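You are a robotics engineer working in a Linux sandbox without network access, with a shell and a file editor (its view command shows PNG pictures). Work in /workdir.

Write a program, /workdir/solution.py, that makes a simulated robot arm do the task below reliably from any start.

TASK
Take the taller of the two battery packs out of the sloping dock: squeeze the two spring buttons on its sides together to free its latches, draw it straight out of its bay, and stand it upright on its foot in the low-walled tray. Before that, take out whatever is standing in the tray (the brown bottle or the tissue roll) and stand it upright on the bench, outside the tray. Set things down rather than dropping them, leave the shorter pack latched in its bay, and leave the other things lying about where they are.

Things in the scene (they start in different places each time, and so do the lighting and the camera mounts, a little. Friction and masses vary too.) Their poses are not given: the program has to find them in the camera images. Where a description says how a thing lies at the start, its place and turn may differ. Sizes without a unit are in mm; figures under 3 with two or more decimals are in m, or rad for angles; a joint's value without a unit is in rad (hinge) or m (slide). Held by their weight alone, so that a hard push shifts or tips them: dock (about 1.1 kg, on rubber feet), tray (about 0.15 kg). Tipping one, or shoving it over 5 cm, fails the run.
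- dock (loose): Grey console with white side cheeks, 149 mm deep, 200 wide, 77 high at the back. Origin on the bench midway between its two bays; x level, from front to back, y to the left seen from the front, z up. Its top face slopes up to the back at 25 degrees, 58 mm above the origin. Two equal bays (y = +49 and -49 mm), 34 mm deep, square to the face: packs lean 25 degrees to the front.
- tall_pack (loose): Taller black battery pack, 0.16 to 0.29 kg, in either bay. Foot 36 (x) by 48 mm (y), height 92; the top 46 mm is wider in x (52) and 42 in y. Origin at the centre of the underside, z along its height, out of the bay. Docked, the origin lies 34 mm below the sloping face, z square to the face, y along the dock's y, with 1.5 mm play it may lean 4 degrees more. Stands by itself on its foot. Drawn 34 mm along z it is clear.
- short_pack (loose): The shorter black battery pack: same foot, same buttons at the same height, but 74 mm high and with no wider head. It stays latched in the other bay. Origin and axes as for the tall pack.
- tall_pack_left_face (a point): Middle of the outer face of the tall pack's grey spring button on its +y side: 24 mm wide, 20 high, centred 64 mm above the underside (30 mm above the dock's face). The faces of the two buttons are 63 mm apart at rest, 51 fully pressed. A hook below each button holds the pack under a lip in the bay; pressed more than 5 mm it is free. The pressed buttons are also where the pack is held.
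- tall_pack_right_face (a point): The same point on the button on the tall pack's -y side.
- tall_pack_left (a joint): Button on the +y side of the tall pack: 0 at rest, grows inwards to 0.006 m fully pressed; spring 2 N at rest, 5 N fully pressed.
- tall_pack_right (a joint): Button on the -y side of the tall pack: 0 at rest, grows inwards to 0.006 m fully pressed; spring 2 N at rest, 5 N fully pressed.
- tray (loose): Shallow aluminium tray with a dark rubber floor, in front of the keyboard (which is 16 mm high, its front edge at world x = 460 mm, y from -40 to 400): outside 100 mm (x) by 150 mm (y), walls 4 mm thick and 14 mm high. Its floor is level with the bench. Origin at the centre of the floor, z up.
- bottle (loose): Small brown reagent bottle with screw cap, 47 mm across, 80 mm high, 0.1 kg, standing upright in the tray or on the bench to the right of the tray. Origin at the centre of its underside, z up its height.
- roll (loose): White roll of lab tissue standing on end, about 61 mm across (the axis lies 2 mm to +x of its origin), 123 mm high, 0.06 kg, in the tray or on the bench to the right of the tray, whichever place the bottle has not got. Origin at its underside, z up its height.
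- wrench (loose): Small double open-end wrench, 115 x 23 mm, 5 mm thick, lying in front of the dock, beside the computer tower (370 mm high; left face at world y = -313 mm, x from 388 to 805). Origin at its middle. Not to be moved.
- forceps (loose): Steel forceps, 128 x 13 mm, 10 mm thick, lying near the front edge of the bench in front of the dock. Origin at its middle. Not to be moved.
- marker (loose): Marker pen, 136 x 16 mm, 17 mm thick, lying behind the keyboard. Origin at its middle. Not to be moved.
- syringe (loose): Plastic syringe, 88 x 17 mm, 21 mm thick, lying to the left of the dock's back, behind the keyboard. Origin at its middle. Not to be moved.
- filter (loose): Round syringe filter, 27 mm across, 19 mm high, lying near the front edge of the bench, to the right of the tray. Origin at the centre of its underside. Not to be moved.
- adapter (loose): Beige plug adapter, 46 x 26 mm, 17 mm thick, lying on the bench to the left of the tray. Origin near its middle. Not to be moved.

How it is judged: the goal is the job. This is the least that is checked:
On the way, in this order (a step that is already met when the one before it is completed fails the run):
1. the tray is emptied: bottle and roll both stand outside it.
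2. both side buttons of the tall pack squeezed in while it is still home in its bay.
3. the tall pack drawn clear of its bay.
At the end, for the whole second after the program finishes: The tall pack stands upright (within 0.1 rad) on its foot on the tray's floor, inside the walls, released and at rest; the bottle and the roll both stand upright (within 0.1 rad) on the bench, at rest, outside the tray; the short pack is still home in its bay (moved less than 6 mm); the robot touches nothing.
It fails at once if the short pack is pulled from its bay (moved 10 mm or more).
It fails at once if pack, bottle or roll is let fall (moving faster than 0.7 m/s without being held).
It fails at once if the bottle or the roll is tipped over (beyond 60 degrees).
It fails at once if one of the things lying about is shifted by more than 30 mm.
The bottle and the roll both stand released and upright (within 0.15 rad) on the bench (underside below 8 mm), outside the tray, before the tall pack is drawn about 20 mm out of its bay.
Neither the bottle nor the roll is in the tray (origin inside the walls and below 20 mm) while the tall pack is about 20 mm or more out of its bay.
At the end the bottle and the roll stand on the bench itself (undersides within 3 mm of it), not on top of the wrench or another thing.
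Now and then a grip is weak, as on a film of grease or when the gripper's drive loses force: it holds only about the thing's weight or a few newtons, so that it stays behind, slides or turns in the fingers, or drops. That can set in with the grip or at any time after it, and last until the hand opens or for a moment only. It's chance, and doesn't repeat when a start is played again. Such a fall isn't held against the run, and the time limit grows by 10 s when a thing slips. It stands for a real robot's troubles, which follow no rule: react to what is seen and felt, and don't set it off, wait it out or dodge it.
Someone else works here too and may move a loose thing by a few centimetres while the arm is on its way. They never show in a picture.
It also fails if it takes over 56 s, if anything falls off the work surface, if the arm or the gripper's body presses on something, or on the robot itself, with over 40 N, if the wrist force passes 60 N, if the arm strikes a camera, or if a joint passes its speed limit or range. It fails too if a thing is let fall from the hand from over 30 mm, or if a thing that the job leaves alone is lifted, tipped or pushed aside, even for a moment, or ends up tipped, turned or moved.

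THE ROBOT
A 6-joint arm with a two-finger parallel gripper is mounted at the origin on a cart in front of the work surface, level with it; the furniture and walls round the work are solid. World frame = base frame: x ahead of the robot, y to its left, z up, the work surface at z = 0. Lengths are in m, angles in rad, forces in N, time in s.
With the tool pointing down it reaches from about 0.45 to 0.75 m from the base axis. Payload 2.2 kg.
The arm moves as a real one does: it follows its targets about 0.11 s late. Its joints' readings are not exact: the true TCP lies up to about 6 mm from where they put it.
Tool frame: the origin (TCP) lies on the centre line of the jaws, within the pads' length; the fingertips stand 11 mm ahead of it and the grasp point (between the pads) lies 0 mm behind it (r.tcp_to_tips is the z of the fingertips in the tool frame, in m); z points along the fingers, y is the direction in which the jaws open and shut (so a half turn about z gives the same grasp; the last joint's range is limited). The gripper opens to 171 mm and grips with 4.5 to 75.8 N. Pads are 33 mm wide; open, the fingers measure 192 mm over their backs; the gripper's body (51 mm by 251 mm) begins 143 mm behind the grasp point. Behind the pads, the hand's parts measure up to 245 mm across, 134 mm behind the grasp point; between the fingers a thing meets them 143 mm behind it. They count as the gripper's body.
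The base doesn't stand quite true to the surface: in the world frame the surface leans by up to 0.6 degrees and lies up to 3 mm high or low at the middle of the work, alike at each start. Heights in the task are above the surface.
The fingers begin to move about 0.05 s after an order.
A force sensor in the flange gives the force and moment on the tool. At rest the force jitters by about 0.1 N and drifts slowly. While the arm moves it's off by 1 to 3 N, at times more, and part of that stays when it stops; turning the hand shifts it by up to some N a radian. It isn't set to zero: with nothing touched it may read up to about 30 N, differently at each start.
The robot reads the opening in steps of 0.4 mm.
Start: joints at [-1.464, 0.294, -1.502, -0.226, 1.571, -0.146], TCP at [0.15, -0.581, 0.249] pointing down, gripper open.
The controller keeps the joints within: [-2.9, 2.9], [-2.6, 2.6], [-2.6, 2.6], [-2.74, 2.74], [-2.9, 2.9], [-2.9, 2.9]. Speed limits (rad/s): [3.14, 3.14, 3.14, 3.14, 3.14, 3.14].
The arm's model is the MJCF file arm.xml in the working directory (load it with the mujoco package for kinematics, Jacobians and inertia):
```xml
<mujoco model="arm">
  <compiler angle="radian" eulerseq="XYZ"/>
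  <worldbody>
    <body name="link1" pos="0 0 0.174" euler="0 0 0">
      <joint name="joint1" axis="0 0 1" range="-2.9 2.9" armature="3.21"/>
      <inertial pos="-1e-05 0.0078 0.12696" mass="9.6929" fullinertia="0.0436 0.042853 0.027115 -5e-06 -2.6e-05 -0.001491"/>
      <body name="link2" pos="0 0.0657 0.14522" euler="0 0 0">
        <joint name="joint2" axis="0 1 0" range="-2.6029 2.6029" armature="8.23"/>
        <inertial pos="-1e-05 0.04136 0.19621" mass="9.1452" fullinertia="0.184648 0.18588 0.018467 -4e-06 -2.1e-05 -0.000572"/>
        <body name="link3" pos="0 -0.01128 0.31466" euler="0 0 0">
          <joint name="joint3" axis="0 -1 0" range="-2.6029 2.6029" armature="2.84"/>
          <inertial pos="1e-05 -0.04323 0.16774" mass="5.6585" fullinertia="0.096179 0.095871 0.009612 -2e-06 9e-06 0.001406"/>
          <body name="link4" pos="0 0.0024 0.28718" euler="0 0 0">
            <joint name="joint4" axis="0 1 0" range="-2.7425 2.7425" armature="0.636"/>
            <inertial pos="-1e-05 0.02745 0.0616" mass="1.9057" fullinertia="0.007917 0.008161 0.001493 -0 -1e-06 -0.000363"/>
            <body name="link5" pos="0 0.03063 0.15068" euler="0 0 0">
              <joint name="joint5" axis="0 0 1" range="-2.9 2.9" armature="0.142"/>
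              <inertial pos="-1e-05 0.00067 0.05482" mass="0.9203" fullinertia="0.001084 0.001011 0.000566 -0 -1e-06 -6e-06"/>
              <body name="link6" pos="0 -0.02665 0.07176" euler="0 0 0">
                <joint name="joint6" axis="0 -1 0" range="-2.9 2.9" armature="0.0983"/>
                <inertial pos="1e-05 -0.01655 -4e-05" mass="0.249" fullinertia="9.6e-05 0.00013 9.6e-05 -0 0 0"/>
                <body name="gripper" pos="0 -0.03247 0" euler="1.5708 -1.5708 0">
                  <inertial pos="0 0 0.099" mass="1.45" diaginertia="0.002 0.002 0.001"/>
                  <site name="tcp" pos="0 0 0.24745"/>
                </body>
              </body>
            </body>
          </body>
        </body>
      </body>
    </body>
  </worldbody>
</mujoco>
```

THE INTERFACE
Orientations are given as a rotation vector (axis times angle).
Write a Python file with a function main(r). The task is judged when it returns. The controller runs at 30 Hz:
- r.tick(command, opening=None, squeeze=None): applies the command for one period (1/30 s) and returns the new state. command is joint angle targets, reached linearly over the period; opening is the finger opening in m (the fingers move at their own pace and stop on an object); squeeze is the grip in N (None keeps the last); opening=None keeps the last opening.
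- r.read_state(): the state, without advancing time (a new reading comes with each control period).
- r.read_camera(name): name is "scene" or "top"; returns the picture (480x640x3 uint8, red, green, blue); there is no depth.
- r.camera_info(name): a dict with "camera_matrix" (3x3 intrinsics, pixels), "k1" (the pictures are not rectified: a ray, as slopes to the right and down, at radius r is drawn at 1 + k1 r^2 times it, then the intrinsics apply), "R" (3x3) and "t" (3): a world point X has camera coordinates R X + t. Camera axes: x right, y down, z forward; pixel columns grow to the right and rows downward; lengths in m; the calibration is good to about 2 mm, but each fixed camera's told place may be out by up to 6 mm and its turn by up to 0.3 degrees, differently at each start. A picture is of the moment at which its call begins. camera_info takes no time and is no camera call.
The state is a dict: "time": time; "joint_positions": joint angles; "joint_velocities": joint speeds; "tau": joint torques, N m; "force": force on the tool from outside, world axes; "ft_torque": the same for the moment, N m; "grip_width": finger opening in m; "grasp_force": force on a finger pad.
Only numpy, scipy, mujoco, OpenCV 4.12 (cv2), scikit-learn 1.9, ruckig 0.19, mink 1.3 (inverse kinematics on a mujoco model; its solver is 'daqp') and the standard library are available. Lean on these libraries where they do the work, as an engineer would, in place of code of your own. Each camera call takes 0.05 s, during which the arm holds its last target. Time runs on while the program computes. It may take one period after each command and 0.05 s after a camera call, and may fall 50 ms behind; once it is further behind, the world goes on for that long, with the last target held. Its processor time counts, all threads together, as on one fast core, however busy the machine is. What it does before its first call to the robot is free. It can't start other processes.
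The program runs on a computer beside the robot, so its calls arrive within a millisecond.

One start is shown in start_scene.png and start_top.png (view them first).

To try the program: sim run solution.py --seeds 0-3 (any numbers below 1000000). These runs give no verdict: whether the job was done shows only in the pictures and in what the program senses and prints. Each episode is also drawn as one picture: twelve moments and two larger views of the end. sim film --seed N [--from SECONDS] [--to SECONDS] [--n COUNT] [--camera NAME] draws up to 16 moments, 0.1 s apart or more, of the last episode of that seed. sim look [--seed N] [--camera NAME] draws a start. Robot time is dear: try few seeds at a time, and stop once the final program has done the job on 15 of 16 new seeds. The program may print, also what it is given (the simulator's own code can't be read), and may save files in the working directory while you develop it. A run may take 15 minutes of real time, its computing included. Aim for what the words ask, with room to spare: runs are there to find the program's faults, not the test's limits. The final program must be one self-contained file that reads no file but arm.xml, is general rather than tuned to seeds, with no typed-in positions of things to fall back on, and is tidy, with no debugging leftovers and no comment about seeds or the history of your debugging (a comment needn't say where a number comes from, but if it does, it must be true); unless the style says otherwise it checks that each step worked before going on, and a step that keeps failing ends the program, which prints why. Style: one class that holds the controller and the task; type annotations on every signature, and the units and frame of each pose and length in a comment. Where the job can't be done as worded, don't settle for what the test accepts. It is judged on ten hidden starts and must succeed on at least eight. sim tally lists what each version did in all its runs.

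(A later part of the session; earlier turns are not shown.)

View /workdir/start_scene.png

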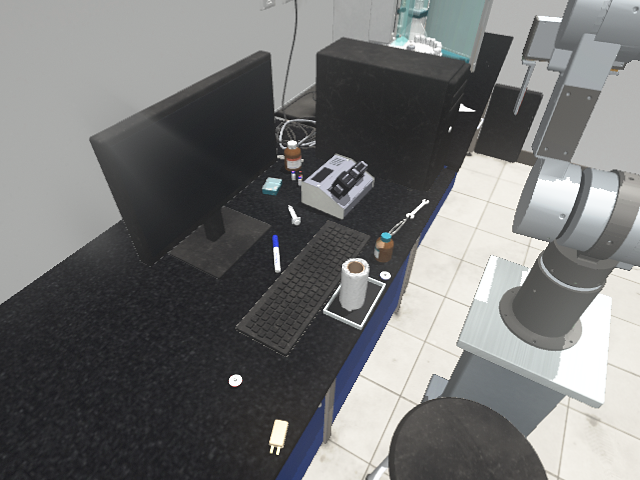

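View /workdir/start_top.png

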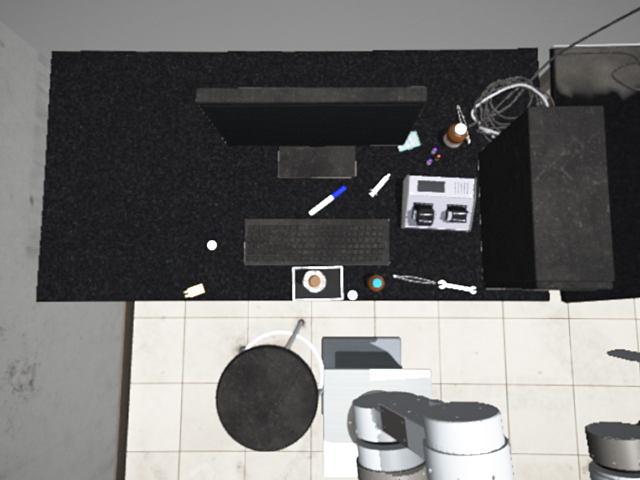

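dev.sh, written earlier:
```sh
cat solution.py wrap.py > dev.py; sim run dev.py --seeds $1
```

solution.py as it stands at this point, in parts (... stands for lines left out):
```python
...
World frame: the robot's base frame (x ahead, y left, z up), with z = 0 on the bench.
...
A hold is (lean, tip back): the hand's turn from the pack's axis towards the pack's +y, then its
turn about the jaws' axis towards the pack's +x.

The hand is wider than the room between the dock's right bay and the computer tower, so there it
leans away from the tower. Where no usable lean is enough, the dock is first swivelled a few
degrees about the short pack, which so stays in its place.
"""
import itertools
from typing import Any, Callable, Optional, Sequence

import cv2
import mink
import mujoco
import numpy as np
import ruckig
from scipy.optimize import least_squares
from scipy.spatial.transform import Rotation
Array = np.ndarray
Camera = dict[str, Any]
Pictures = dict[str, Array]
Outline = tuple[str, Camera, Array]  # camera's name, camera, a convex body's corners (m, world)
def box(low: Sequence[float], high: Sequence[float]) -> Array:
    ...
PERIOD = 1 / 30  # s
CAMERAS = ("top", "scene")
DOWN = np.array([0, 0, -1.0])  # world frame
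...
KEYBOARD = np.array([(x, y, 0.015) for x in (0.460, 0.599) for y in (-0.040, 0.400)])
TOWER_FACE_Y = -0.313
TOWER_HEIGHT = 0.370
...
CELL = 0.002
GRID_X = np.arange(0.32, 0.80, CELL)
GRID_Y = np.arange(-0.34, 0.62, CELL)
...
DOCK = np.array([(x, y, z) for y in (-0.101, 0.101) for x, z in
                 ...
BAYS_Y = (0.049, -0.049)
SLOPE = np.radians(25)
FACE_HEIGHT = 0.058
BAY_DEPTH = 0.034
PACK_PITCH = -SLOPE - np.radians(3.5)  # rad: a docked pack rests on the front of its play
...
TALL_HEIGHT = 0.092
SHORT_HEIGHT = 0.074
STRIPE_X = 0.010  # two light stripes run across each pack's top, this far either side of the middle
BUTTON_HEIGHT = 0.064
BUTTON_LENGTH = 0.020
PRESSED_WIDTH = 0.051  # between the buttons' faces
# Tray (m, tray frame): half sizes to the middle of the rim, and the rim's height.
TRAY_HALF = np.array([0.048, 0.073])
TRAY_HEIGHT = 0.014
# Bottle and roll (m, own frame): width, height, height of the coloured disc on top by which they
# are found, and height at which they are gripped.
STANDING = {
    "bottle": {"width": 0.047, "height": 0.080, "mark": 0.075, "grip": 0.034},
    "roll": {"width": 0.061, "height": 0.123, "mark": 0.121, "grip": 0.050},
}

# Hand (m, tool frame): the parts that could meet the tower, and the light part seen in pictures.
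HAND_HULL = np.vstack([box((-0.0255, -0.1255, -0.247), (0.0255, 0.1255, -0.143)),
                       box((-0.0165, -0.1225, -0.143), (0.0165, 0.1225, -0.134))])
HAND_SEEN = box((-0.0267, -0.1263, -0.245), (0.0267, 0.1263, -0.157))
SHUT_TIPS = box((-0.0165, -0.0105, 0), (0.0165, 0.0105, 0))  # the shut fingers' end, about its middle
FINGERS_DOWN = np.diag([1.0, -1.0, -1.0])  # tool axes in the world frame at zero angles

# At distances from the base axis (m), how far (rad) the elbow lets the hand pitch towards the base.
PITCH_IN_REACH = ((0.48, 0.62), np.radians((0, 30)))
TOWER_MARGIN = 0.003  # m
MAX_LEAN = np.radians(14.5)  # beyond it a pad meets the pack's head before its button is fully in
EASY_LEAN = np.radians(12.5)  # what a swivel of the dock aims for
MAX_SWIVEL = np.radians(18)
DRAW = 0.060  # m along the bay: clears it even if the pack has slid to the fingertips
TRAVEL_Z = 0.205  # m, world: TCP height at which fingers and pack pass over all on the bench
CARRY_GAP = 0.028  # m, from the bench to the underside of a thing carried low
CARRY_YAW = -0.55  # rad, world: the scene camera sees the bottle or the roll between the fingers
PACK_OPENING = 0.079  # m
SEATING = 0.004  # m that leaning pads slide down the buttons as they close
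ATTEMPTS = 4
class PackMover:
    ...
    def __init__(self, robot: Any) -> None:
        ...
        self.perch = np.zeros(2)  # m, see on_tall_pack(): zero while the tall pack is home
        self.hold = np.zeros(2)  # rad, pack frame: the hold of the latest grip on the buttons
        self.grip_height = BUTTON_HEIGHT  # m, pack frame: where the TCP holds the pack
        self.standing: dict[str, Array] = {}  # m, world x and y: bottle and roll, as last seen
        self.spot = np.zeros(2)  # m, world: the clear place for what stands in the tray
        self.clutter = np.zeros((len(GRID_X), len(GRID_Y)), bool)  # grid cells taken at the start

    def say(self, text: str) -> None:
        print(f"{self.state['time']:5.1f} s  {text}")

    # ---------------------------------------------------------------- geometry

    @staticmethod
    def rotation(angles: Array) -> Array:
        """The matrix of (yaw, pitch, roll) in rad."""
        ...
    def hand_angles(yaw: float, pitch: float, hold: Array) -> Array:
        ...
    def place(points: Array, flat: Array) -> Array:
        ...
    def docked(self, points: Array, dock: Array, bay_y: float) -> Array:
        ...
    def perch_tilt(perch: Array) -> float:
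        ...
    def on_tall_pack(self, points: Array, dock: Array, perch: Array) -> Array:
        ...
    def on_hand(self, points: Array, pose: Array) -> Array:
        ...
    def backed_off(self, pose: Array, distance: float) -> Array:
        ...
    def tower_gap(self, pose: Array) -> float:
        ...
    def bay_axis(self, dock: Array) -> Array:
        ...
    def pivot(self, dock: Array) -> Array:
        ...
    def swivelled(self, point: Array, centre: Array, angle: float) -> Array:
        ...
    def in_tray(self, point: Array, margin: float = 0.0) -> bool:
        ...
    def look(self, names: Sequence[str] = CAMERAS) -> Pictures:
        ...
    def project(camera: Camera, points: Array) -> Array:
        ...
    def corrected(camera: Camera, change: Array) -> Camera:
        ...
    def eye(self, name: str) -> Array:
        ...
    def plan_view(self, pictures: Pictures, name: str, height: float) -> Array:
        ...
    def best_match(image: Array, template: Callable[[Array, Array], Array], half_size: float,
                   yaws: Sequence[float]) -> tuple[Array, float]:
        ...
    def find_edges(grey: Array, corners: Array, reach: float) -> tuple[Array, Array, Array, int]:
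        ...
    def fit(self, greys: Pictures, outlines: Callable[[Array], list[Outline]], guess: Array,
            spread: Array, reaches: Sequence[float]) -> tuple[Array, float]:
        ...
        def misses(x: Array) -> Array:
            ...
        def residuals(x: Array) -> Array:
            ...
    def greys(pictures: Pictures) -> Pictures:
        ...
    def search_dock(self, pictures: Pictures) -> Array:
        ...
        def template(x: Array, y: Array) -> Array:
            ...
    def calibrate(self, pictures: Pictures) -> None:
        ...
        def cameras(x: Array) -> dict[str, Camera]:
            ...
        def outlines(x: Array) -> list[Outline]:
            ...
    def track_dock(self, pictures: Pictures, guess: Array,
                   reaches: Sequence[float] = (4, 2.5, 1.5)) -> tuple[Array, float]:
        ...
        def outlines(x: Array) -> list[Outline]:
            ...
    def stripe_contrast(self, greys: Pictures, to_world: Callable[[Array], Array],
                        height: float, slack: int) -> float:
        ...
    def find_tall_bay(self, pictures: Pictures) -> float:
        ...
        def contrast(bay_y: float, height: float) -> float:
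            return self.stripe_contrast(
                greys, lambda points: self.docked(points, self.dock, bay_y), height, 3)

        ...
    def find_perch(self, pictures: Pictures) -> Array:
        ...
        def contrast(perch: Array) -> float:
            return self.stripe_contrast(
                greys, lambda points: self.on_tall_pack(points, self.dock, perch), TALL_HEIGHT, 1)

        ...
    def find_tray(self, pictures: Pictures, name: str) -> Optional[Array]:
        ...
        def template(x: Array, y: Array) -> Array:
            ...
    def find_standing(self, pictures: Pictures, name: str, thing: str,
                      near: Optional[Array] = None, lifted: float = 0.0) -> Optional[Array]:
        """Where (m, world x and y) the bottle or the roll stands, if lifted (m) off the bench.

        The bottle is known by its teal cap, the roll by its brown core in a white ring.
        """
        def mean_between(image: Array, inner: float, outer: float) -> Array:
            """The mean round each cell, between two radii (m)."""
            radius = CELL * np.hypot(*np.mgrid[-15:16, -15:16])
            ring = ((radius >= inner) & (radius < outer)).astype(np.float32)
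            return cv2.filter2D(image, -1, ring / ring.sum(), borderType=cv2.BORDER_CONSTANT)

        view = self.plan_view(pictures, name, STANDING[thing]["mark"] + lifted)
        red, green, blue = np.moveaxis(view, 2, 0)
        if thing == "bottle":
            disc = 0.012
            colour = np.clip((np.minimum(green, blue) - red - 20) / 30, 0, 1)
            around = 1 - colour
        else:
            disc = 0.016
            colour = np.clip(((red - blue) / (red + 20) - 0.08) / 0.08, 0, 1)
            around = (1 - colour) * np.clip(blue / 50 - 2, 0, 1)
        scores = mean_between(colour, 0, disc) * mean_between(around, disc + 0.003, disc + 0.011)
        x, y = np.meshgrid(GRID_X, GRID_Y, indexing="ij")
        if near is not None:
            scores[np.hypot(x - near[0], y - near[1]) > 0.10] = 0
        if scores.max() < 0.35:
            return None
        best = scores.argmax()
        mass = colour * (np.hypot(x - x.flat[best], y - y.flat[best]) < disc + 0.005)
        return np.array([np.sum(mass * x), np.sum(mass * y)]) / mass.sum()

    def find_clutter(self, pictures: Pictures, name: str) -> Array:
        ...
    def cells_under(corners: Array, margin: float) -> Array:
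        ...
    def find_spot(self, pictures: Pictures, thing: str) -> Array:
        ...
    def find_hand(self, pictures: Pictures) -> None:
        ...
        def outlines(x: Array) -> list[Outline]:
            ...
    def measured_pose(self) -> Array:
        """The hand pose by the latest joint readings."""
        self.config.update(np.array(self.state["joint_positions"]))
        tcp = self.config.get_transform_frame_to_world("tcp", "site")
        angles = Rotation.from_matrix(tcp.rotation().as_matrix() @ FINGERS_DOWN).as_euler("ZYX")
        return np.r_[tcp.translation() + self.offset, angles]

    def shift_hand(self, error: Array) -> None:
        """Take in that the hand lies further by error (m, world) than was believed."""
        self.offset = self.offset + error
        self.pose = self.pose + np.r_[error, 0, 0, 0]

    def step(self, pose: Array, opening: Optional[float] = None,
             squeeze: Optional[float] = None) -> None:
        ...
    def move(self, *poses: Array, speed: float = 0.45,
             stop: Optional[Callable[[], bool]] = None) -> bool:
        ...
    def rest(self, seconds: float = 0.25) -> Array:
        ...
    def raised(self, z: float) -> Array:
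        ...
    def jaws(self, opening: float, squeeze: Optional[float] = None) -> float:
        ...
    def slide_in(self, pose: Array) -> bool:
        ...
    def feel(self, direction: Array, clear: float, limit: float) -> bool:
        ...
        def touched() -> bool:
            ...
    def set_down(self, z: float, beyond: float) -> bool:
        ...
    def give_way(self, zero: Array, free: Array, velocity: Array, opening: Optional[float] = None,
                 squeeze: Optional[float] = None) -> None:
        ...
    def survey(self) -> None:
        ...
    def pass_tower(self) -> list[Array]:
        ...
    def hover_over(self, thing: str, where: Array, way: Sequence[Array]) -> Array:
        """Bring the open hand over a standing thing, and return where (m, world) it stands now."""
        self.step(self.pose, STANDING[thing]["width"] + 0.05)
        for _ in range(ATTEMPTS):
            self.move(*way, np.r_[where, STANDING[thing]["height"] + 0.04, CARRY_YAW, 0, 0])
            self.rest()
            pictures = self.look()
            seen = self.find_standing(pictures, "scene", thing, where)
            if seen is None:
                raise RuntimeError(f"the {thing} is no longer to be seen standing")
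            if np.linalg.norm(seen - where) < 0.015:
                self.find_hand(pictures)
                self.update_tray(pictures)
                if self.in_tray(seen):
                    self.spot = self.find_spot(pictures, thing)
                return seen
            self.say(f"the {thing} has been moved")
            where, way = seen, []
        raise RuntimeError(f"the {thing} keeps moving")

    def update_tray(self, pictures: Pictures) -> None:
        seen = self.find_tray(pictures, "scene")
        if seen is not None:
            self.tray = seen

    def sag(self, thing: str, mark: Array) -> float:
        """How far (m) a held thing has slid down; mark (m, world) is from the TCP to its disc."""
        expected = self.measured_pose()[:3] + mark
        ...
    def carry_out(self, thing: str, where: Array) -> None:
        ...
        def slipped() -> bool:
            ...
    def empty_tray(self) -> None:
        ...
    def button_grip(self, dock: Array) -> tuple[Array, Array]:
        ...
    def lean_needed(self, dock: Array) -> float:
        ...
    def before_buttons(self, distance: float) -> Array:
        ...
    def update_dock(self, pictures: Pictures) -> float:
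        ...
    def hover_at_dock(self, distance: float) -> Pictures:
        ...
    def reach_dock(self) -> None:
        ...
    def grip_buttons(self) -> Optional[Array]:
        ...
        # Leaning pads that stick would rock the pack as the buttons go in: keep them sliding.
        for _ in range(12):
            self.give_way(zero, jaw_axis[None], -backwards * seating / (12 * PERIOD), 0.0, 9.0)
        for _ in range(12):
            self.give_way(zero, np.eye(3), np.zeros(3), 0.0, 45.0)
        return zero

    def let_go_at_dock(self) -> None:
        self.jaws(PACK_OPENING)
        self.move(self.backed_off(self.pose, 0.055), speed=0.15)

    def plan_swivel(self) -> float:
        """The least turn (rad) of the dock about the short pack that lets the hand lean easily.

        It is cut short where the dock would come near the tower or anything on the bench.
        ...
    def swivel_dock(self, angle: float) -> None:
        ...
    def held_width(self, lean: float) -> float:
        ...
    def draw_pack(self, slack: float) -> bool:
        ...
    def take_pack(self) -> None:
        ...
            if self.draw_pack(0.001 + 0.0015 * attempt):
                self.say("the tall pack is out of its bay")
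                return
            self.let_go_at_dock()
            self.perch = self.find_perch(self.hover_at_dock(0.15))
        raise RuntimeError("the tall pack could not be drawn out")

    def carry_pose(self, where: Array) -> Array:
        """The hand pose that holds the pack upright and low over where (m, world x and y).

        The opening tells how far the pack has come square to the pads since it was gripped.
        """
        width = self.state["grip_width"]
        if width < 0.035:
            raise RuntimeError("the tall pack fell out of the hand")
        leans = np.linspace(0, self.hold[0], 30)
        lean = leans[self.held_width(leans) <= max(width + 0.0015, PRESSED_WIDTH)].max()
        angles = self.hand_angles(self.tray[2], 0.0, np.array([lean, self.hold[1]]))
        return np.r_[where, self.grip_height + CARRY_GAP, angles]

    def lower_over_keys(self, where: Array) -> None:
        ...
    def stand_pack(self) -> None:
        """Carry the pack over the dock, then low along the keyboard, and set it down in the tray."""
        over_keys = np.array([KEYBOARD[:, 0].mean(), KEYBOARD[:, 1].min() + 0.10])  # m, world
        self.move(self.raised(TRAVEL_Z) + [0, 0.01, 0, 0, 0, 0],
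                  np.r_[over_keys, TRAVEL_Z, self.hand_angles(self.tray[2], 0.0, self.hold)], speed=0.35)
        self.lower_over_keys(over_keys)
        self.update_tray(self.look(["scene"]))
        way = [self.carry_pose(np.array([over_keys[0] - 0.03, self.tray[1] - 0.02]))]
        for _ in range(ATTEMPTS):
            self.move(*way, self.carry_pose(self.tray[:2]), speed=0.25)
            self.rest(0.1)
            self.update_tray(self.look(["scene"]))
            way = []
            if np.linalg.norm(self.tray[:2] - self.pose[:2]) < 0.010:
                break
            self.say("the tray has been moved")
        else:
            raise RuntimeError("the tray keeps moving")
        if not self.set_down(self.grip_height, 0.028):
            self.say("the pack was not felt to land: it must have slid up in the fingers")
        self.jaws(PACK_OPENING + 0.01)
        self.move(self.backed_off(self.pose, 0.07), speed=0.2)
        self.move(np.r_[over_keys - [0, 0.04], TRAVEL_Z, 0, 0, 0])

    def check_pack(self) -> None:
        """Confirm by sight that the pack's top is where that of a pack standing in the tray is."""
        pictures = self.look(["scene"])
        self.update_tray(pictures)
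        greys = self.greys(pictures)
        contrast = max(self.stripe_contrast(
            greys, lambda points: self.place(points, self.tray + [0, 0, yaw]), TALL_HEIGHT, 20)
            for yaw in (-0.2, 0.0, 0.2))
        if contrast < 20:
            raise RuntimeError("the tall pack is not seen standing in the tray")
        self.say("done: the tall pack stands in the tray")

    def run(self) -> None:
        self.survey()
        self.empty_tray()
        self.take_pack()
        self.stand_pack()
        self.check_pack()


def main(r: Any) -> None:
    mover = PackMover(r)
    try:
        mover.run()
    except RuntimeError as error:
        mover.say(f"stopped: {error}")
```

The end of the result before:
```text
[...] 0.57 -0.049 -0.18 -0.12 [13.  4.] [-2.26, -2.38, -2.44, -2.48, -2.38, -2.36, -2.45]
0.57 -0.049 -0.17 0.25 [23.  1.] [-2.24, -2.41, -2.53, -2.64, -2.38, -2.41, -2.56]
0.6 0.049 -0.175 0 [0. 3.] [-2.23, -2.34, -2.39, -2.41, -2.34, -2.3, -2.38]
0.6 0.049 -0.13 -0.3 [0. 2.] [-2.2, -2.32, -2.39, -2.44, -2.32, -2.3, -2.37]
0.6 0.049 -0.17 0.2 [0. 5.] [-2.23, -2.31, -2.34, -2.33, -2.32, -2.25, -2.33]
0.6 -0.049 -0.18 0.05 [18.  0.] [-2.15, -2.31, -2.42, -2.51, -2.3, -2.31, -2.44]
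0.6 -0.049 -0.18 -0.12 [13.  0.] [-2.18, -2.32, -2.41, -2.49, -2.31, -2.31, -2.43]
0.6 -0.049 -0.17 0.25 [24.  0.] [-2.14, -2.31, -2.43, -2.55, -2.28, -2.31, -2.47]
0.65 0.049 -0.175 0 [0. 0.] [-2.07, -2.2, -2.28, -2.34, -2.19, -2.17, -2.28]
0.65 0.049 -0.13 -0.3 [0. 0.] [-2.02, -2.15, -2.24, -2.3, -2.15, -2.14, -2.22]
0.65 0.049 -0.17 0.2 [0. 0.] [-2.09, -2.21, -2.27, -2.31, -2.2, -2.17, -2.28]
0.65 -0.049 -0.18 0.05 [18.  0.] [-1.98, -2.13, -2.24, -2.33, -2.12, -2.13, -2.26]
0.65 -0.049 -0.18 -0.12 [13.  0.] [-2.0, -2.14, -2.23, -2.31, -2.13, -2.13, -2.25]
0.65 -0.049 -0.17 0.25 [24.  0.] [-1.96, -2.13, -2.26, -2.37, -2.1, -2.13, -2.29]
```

```bash
cd /workdir; sed -i 's/((0.48, 0.62), np/((0.48, 0.64), np/' solution.py; wc -l solution.py; cat >> wrap.py <<'E'
_gb=PackMover.grip_buttons
def _g(self):
    z=_gb(self); print('   grip',np.degrees(self.hold).round(1),round(self.state['grip_width']*1e3,1)); return z
PackMover.grip_buttons=_g
E
sh dev.sh 102,121; cat solution.py inj.py wrap.py > dev.py; sim run dev.py --seeds 107,113
```

```text
973 solution.py
seed 102: ran (44.52 s, 0.97 s of it while the program computed)
  peaks (forces smoothed over 0.04 s; joint_speed as a share of its limit): {'wrist_N': 30.91, 'joint_speed': 0.54}; upsets: ['roll was moved 26 mm at 3.7 s']
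  printed:
      4.4 s  the roll has been moved
     13.6 s  the roll stands on the bench
       grip [16.8 15. ] 55.6
     28.6 s  swivelled the dock 13 degrees to make room; the short pack is 2 mm from where it was
       grip [13.  19.4] 53.7
     33.2 s  the tall pack is out of its bay
     43.1 s  done: the tall pack stands in the tray
    log 52754
seed 121: ran (42.19 s, 1.04 s of it while the program computed)
  peaks (forces smoothed over 0.04 s; joint_speed as a share of its limit): {'wrist_N': 24.84, 'joint_speed': 0.58}; upsets: ['roll was moved 15 mm at 3.7 s']
  printed:
      4.4 s  the roll has been moved
     13.6 s  the roll stands on the bench
       grip [16.2 14.4] 55.2
     26.8 s  swivelled the dock 12 degrees to make room; the short pack is 0 mm from where it was
       grip [12.2 18.2] 53.7
     31.4 s  the tall pack is out of its bay
     40.7 s  done: the tall pack stands in the tray
    log 53505
seed 102 drawn, picture: /workdir/pics/film_66_102.png
seed 121 drawn, picture: /workdir/pics/film_66_121.png
2 run
seed 107: ran (33.83 s, 2.07 s of it while the program computed)
  peaks (forces smoothed over 0.04 s; joint_speed as a share of its limit): {'wrist_N': 11.43, 'joint_speed': 0.79}
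  printed:
    land True -0.4 0.060480000000000006
     12.5 s  the roll stands on the bench
       grip [ 0.  19.8] 49.9
    INJECT b 22.8833
     23.0 s  the grip on the pack gave way
    perch [0.025 0.016]
       grip [ 0.  42.6] 49.9
     31.3 s  the tall pack is out of its bay
     32.5 s  stopped: the hand cannot reach [0.521 0.048 0.205]
    log 53868
seed 113: ran (33.12 s, 0.73 s of it while the program computed)
  peaks (forces smoothed over 0.04 s; joint_speed as a share of its limit): {'wrist_N': 22.52, 'joint_speed': 0.79}
  printed:
    land True -0.7 0.060480000000000006
     13.1 s  the roll stands on the bench
       grip [13.2 14.6] 54.1
    INJECT b 22.7167
     22.8 s  the grip on the pack gave way
    perch [0.025 0.02 ]
       grip [14.8 37.2] 54.1
     30.5 s  the tall pack is out of its bay
     31.8 s  stopped: the hand cannot reach [0.528 0.058 0.205]
    log 53169
seed 107 drawn, picture: /workdir/pics/film_68_107.png
seed 113 drawn, picture: /workdir/pics/film_68_113.png
2 run
```

```bash
cd /workdir; python - <<'E'
s=open('solution.py').read()
def rep(a,b):
    global s
    assert s.count(a)==1,(a,s.count(a)); s=s.replace(a,b)
rep('''    def carry_pose''','''    def pack_yaw(self) -> float:
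        """The yaw (rad, world) at which the pack is carried and stood.

        A hand tipped far back would be out of reach behind the pack, so it goes to the pack's right.
        """
        return self.tray[2] - (np.pi / 2 if self.hold[1] > np.radians(30) else 0.0)

    def carry_pose''')
rep("self.hand_angles(self.tray[2], 0.0, np.array","self.hand_angles(self.pack_yaw(), 0.0, np.array")
rep('''        self.move(self.raised(TRAVEL_Z) + [0, 0.01, 0, 0, 0, 0],
                  np.r_[over_keys, TRAVEL_Z, self.hand_angles(self.tray[2], 0.0, self.hold)], speed=0.35)
''','''        upright = self.hand_angles(self.pack_yaw(), 0.0, self.hold)
        self.move(self.raised(TRAVEL_Z) + [0, 0.01, 0, 0, 0, 0],
                  np.r_[over_keys, TRAVEL_Z, upright], speed=0.35)
''')
rep('''        contrast = max(self.stripe_contrast(
            greys, lambda points: self.place(points, self.tray + [0, 0, yaw]), TALL_HEIGHT, 20)
            for yaw in (-0.2, 0.0, 0.2))
''','''        flats = [np.r_[self.tray[:2], self.pack_yaw() + turn] for turn in (-0.2, 0.0, 0.2)]
        contrast = max(self.stripe_contrast(greys, partial(self.place, flat=flat), TALL_HEIGHT, 20)
                       for flat in flats)
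''')
rep('''            return self.stripe_contrast(
                greys, lambda points: self.docked(points, self.dock, bay_y), height, 3)''','''            to_world = partial(self.docked, dock=self.dock, bay_y=bay_y)
            return self.stripe_contrast(greys, to_world, height, 3)''')
rep('''            return self.stripe_contrast(
                greys, lambda points: self.on_tall_pack(points, self.dock, perch), TALL_HEIGHT, 1)''','''            to_world = partial(self.on_tall_pack, dock=self.dock, perch=perch)
            return self.stripe_contrast(greys, to_world, TALL_HEIGHT, 1)''')
rep("import itertools\n","import itertools\nfrom functools import partial\n")
rep('''        """Where (m, world x and y) the bottle or the roll stands, if lifted (m) off the bench.

        The bottle is known by its teal cap, the roll by its brown core in a white ring.
''','''        """Where (m, world x and y) the bottle or the roll stands, if lifted (m) off the bench.

        The bottle is known by its teal cap, the roll by its brown core in a white ring. Given near
        (m, world), only the surroundings of that point are searched.
''')
rep('''    def update_tray(self, pictures: Pictures) -> None:
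''','''    def update_tray(self, pictures: Pictures) -> None:
        """Find the tray again; while it is hidden, its last flat pose stands."""
''')
rep('''    def let_go_at_dock(self) -> None:
''','''    def let_go_at_dock(self) -> None:
        """Open the fingers and draw them back from the pack."""
''')
rep('''        """Bring the open hand over a standing thing, and return where (m, world) it stands now."""''','''        """Bring the open hand, by way of hand poses, over a thing last seen at where (m, world).

        Returns where (m, world) the thing stands now.
        """''')
rep("def shift_hand(self, error: Array) -> None:\n        \"\"\"Take in that the hand lies further by error (m, world) than was believed.","def shift_hand(self, error: Array) -> None:\n        \"\"\"Take in that the hand lies at error (m, world) from where it was believed to be.")
rep("    def say(self, text: str) -> None:\n","    def say(self, text: str) -> None:\n        \"\"\"Print a line of the run's report.\"\"\"\n")
rep('''        way = [self.carry_pose(np.array([over_keys[0] - 0.03, self.tray[1] - 0.02]))]
''','''        behind_tray = np.array([over_keys[0] - 0.03, self.tray[1] - 0.02])  # m, world
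        way = [self.carry_pose(behind_tray)]
''')
rep('''def main(r: Any) -> None:
''','''def main(r: Any) -> None:
    """Do the job; a step that keeps failing ends it, with the reason printed."""
''')
rep("STANDING = {","STANDING = {")
rep('''# Bottle and roll (m, own frame): width, height, height of the coloured disc on top by which they
# are found, and height at which they are gripped.''','''# Bottle and roll (m, own frame): width, height, height at which the coloured disc that marks their
# top appears, and height at which they are gripped.''')
open('solution.py','w').write(s)
E
grep -o "def [a-z_]*" solution.py | sort | uniq -c | awk '$1>1'; awk 'length>105{print FILENAME": "FNR}' solution.py; cat solution.py inj.py wrap.py > dev.py; sim run dev.py --seeds 107,113
```

```text
      2 def contrast
      3 def outlines
      2 def template
seed 107: ran (43.02 s, 2.1 s of it while the program computed)
  peaks (forces smoothed over 0.04 s; joint_speed as a share of its limit): {'wrist_N': 11.2, 'joint_speed': 0.58}
  printed:
    land True -0.4 0.060480000000000006
     12.5 s  the roll stands on the bench
       grip [ 0.  19.8] 49.9
    INJECT b 22.3167
     22.4 s  the grip on the pack gave way
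    perch [0.022 0.018]
       grip [ 0.  39.9] 49.9
     31.0 s  the tall pack is out of its bay
    land True -8.4 0.049896
     41.6 s  done: the tall pack stands in the tray
    log 53868
seed 113: ran (42.18 s, 0.85 s of it while the program computed)
  peaks (forces smoothed over 0.04 s; joint_speed as a share of its limit): {'wrist_N': 22.22, 'joint_speed': 0.58}
  printed:
    land True -0.7 0.060480000000000006
     12.9 s  the roll stands on the bench
       grip [13.2 14.6] 54.1
    INJECT b 22.575
     22.7 s  the grip on the pack gave way
    perch [0.022 0.02 ]
       grip [14.5 34.8] 53.7
     30.4 s  the tall pack is out of its bay
    land True -5.2 0.053676
     40.8 s  done: the tall pack stands in the tray
    log 53169
seed 107 drawn, picture: /workdir/pics/film_70_107.png
seed 113 drawn, picture: /workdir/pics/film_70_113.png
2 run
```

```bash
cd /workdir; sim run solution.py --seeds 200-203; sim run solution.py --seeds 204-207
```

```text
seed 200: ran (34.11 s, 1.82 s of it while the program computed)
  peaks (forces smoothed over 0.04 s; joint_speed as a share of its limit): {'wrist_N': 12.1, 'joint_speed': 0.56}
  printed:
     12.6 s  the bottle stands on the bench
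     23.2 s  the tall pack is out of its bay
     32.7 s  done: the tall pack stands in the tray
seed 201: ran (35.18 s, 1.51 s of it while the program computed)
  peaks (forces smoothed over 0.04 s; joint_speed as a share of its limit): {'wrist_N': 20.4, 'joint_speed': 0.74}
  printed:
     13.5 s  the roll stands on the bench
     24.2 s  the tall pack is out of its bay
     33.8 s  done: the tall pack stands in the tray
seed 202: ran (33.76 s, 0.99 s of it while the program computed)
  peaks (forces smoothed over 0.04 s; joint_speed as a share of its limit): {'wrist_N': 20.56, 'joint_speed': 0.56}
  printed:
     12.7 s  the roll stands on the bench
     22.9 s  the tall pack is out of its bay
     32.4 s  done: the tall pack stands in the tray
seed 203: ran (34.3 s, 1.72 s of it while the program computed)
  peaks (forces smoothed over 0.04 s; joint_speed as a share of its limit): {'wrist_N': 9.54, 'joint_speed': 0.66}; upsets: ['roll was moved 23 mm at 3.9 s']
  printed:
      4.5 s  the roll has been moved
     13.4 s  the roll stands on the bench
     24.0 s  the tall pack is out of its bay
     32.9 s  done: the tall pack stands in the tray
seed 200 drawn, picture: /workdir/pics/film_74_200.png
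seed 201 drawn, picture: /workdir/pics/film_74_201.png
seed 202 drawn, picture: /workdir/pics/film_74_202.png
seed 203 drawn, picture: /workdir/pics/film_74_203.png
4 run
seed 204: ran (33.64 s, 1.66 s of it while the program computed)
  peaks (forces smoothed over 0.04 s; joint_speed as a share of its limit): {'wrist_N': 12.46, 'joint_speed': 0.69}
  printed:
     12.6 s  the roll stands on the bench
     23.3 s  the tall pack is out of its bay
     32.2 s  done: the tall pack stands in the tray
seed 205: ran (34.58 s, 0.94 s of it while the program computed)
  peaks (forces smoothed over 0.04 s; joint_speed as a share of its limit): {'wrist_N': 10.07, 'joint_speed': 0.71}; upsets: ['roll was moved 21 mm at 3.7 s']
  printed:
      4.4 s  the roll has been moved
     13.4 s  the roll stands on the bench
     23.3 s  the tall pack is out of its bay
     33.1 s  done: the tall pack stands in the tray
seed 206: ran (43.38 s, 1.09 s of it while the program computed)
  peaks (forces smoothed over 0.04 s; joint_speed as a share of its limit): {'wrist_N': 25.87, 'joint_speed': 0.57}; upsets: ['roll was moved 22 mm at 3.9 s']
  printed:
      4.5 s  the roll has been moved
     13.3 s  the roll stands on the bench
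     27.7 s  swivelled the dock 14 degrees to make room; the short pack is 1 mm from where it was
     32.3 s  the tall pack is out of its bay
     42.0 s  done: the tall pack stands in the tray
seed 207: ran (32.97 s, 0.97 s of it while the program computed)
  peaks (forces smoothed over 0.04 s; joint_speed as a share of its limit): {'wrist_N': 21.52, 'joint_speed': 0.58}; upsets: ['roll was moved 16 mm at 3.8 s']
  printed:
     12.5 s  the bottle stands on the bench
     22.6 s  the tall pack is out of its bay
     31.6 s  done: the tall pack stands in the tray
seed 204 drawn, picture: /workdir/pics/film_78_204.png
seed 205 drawn, picture: /workdir/pics/film_78_205.png
seed 206 drawn, picture: /workdir/pics/film_78_206.png
seed 207 drawn, picture: /workdir/pics/film_78_207.png
4 run
```

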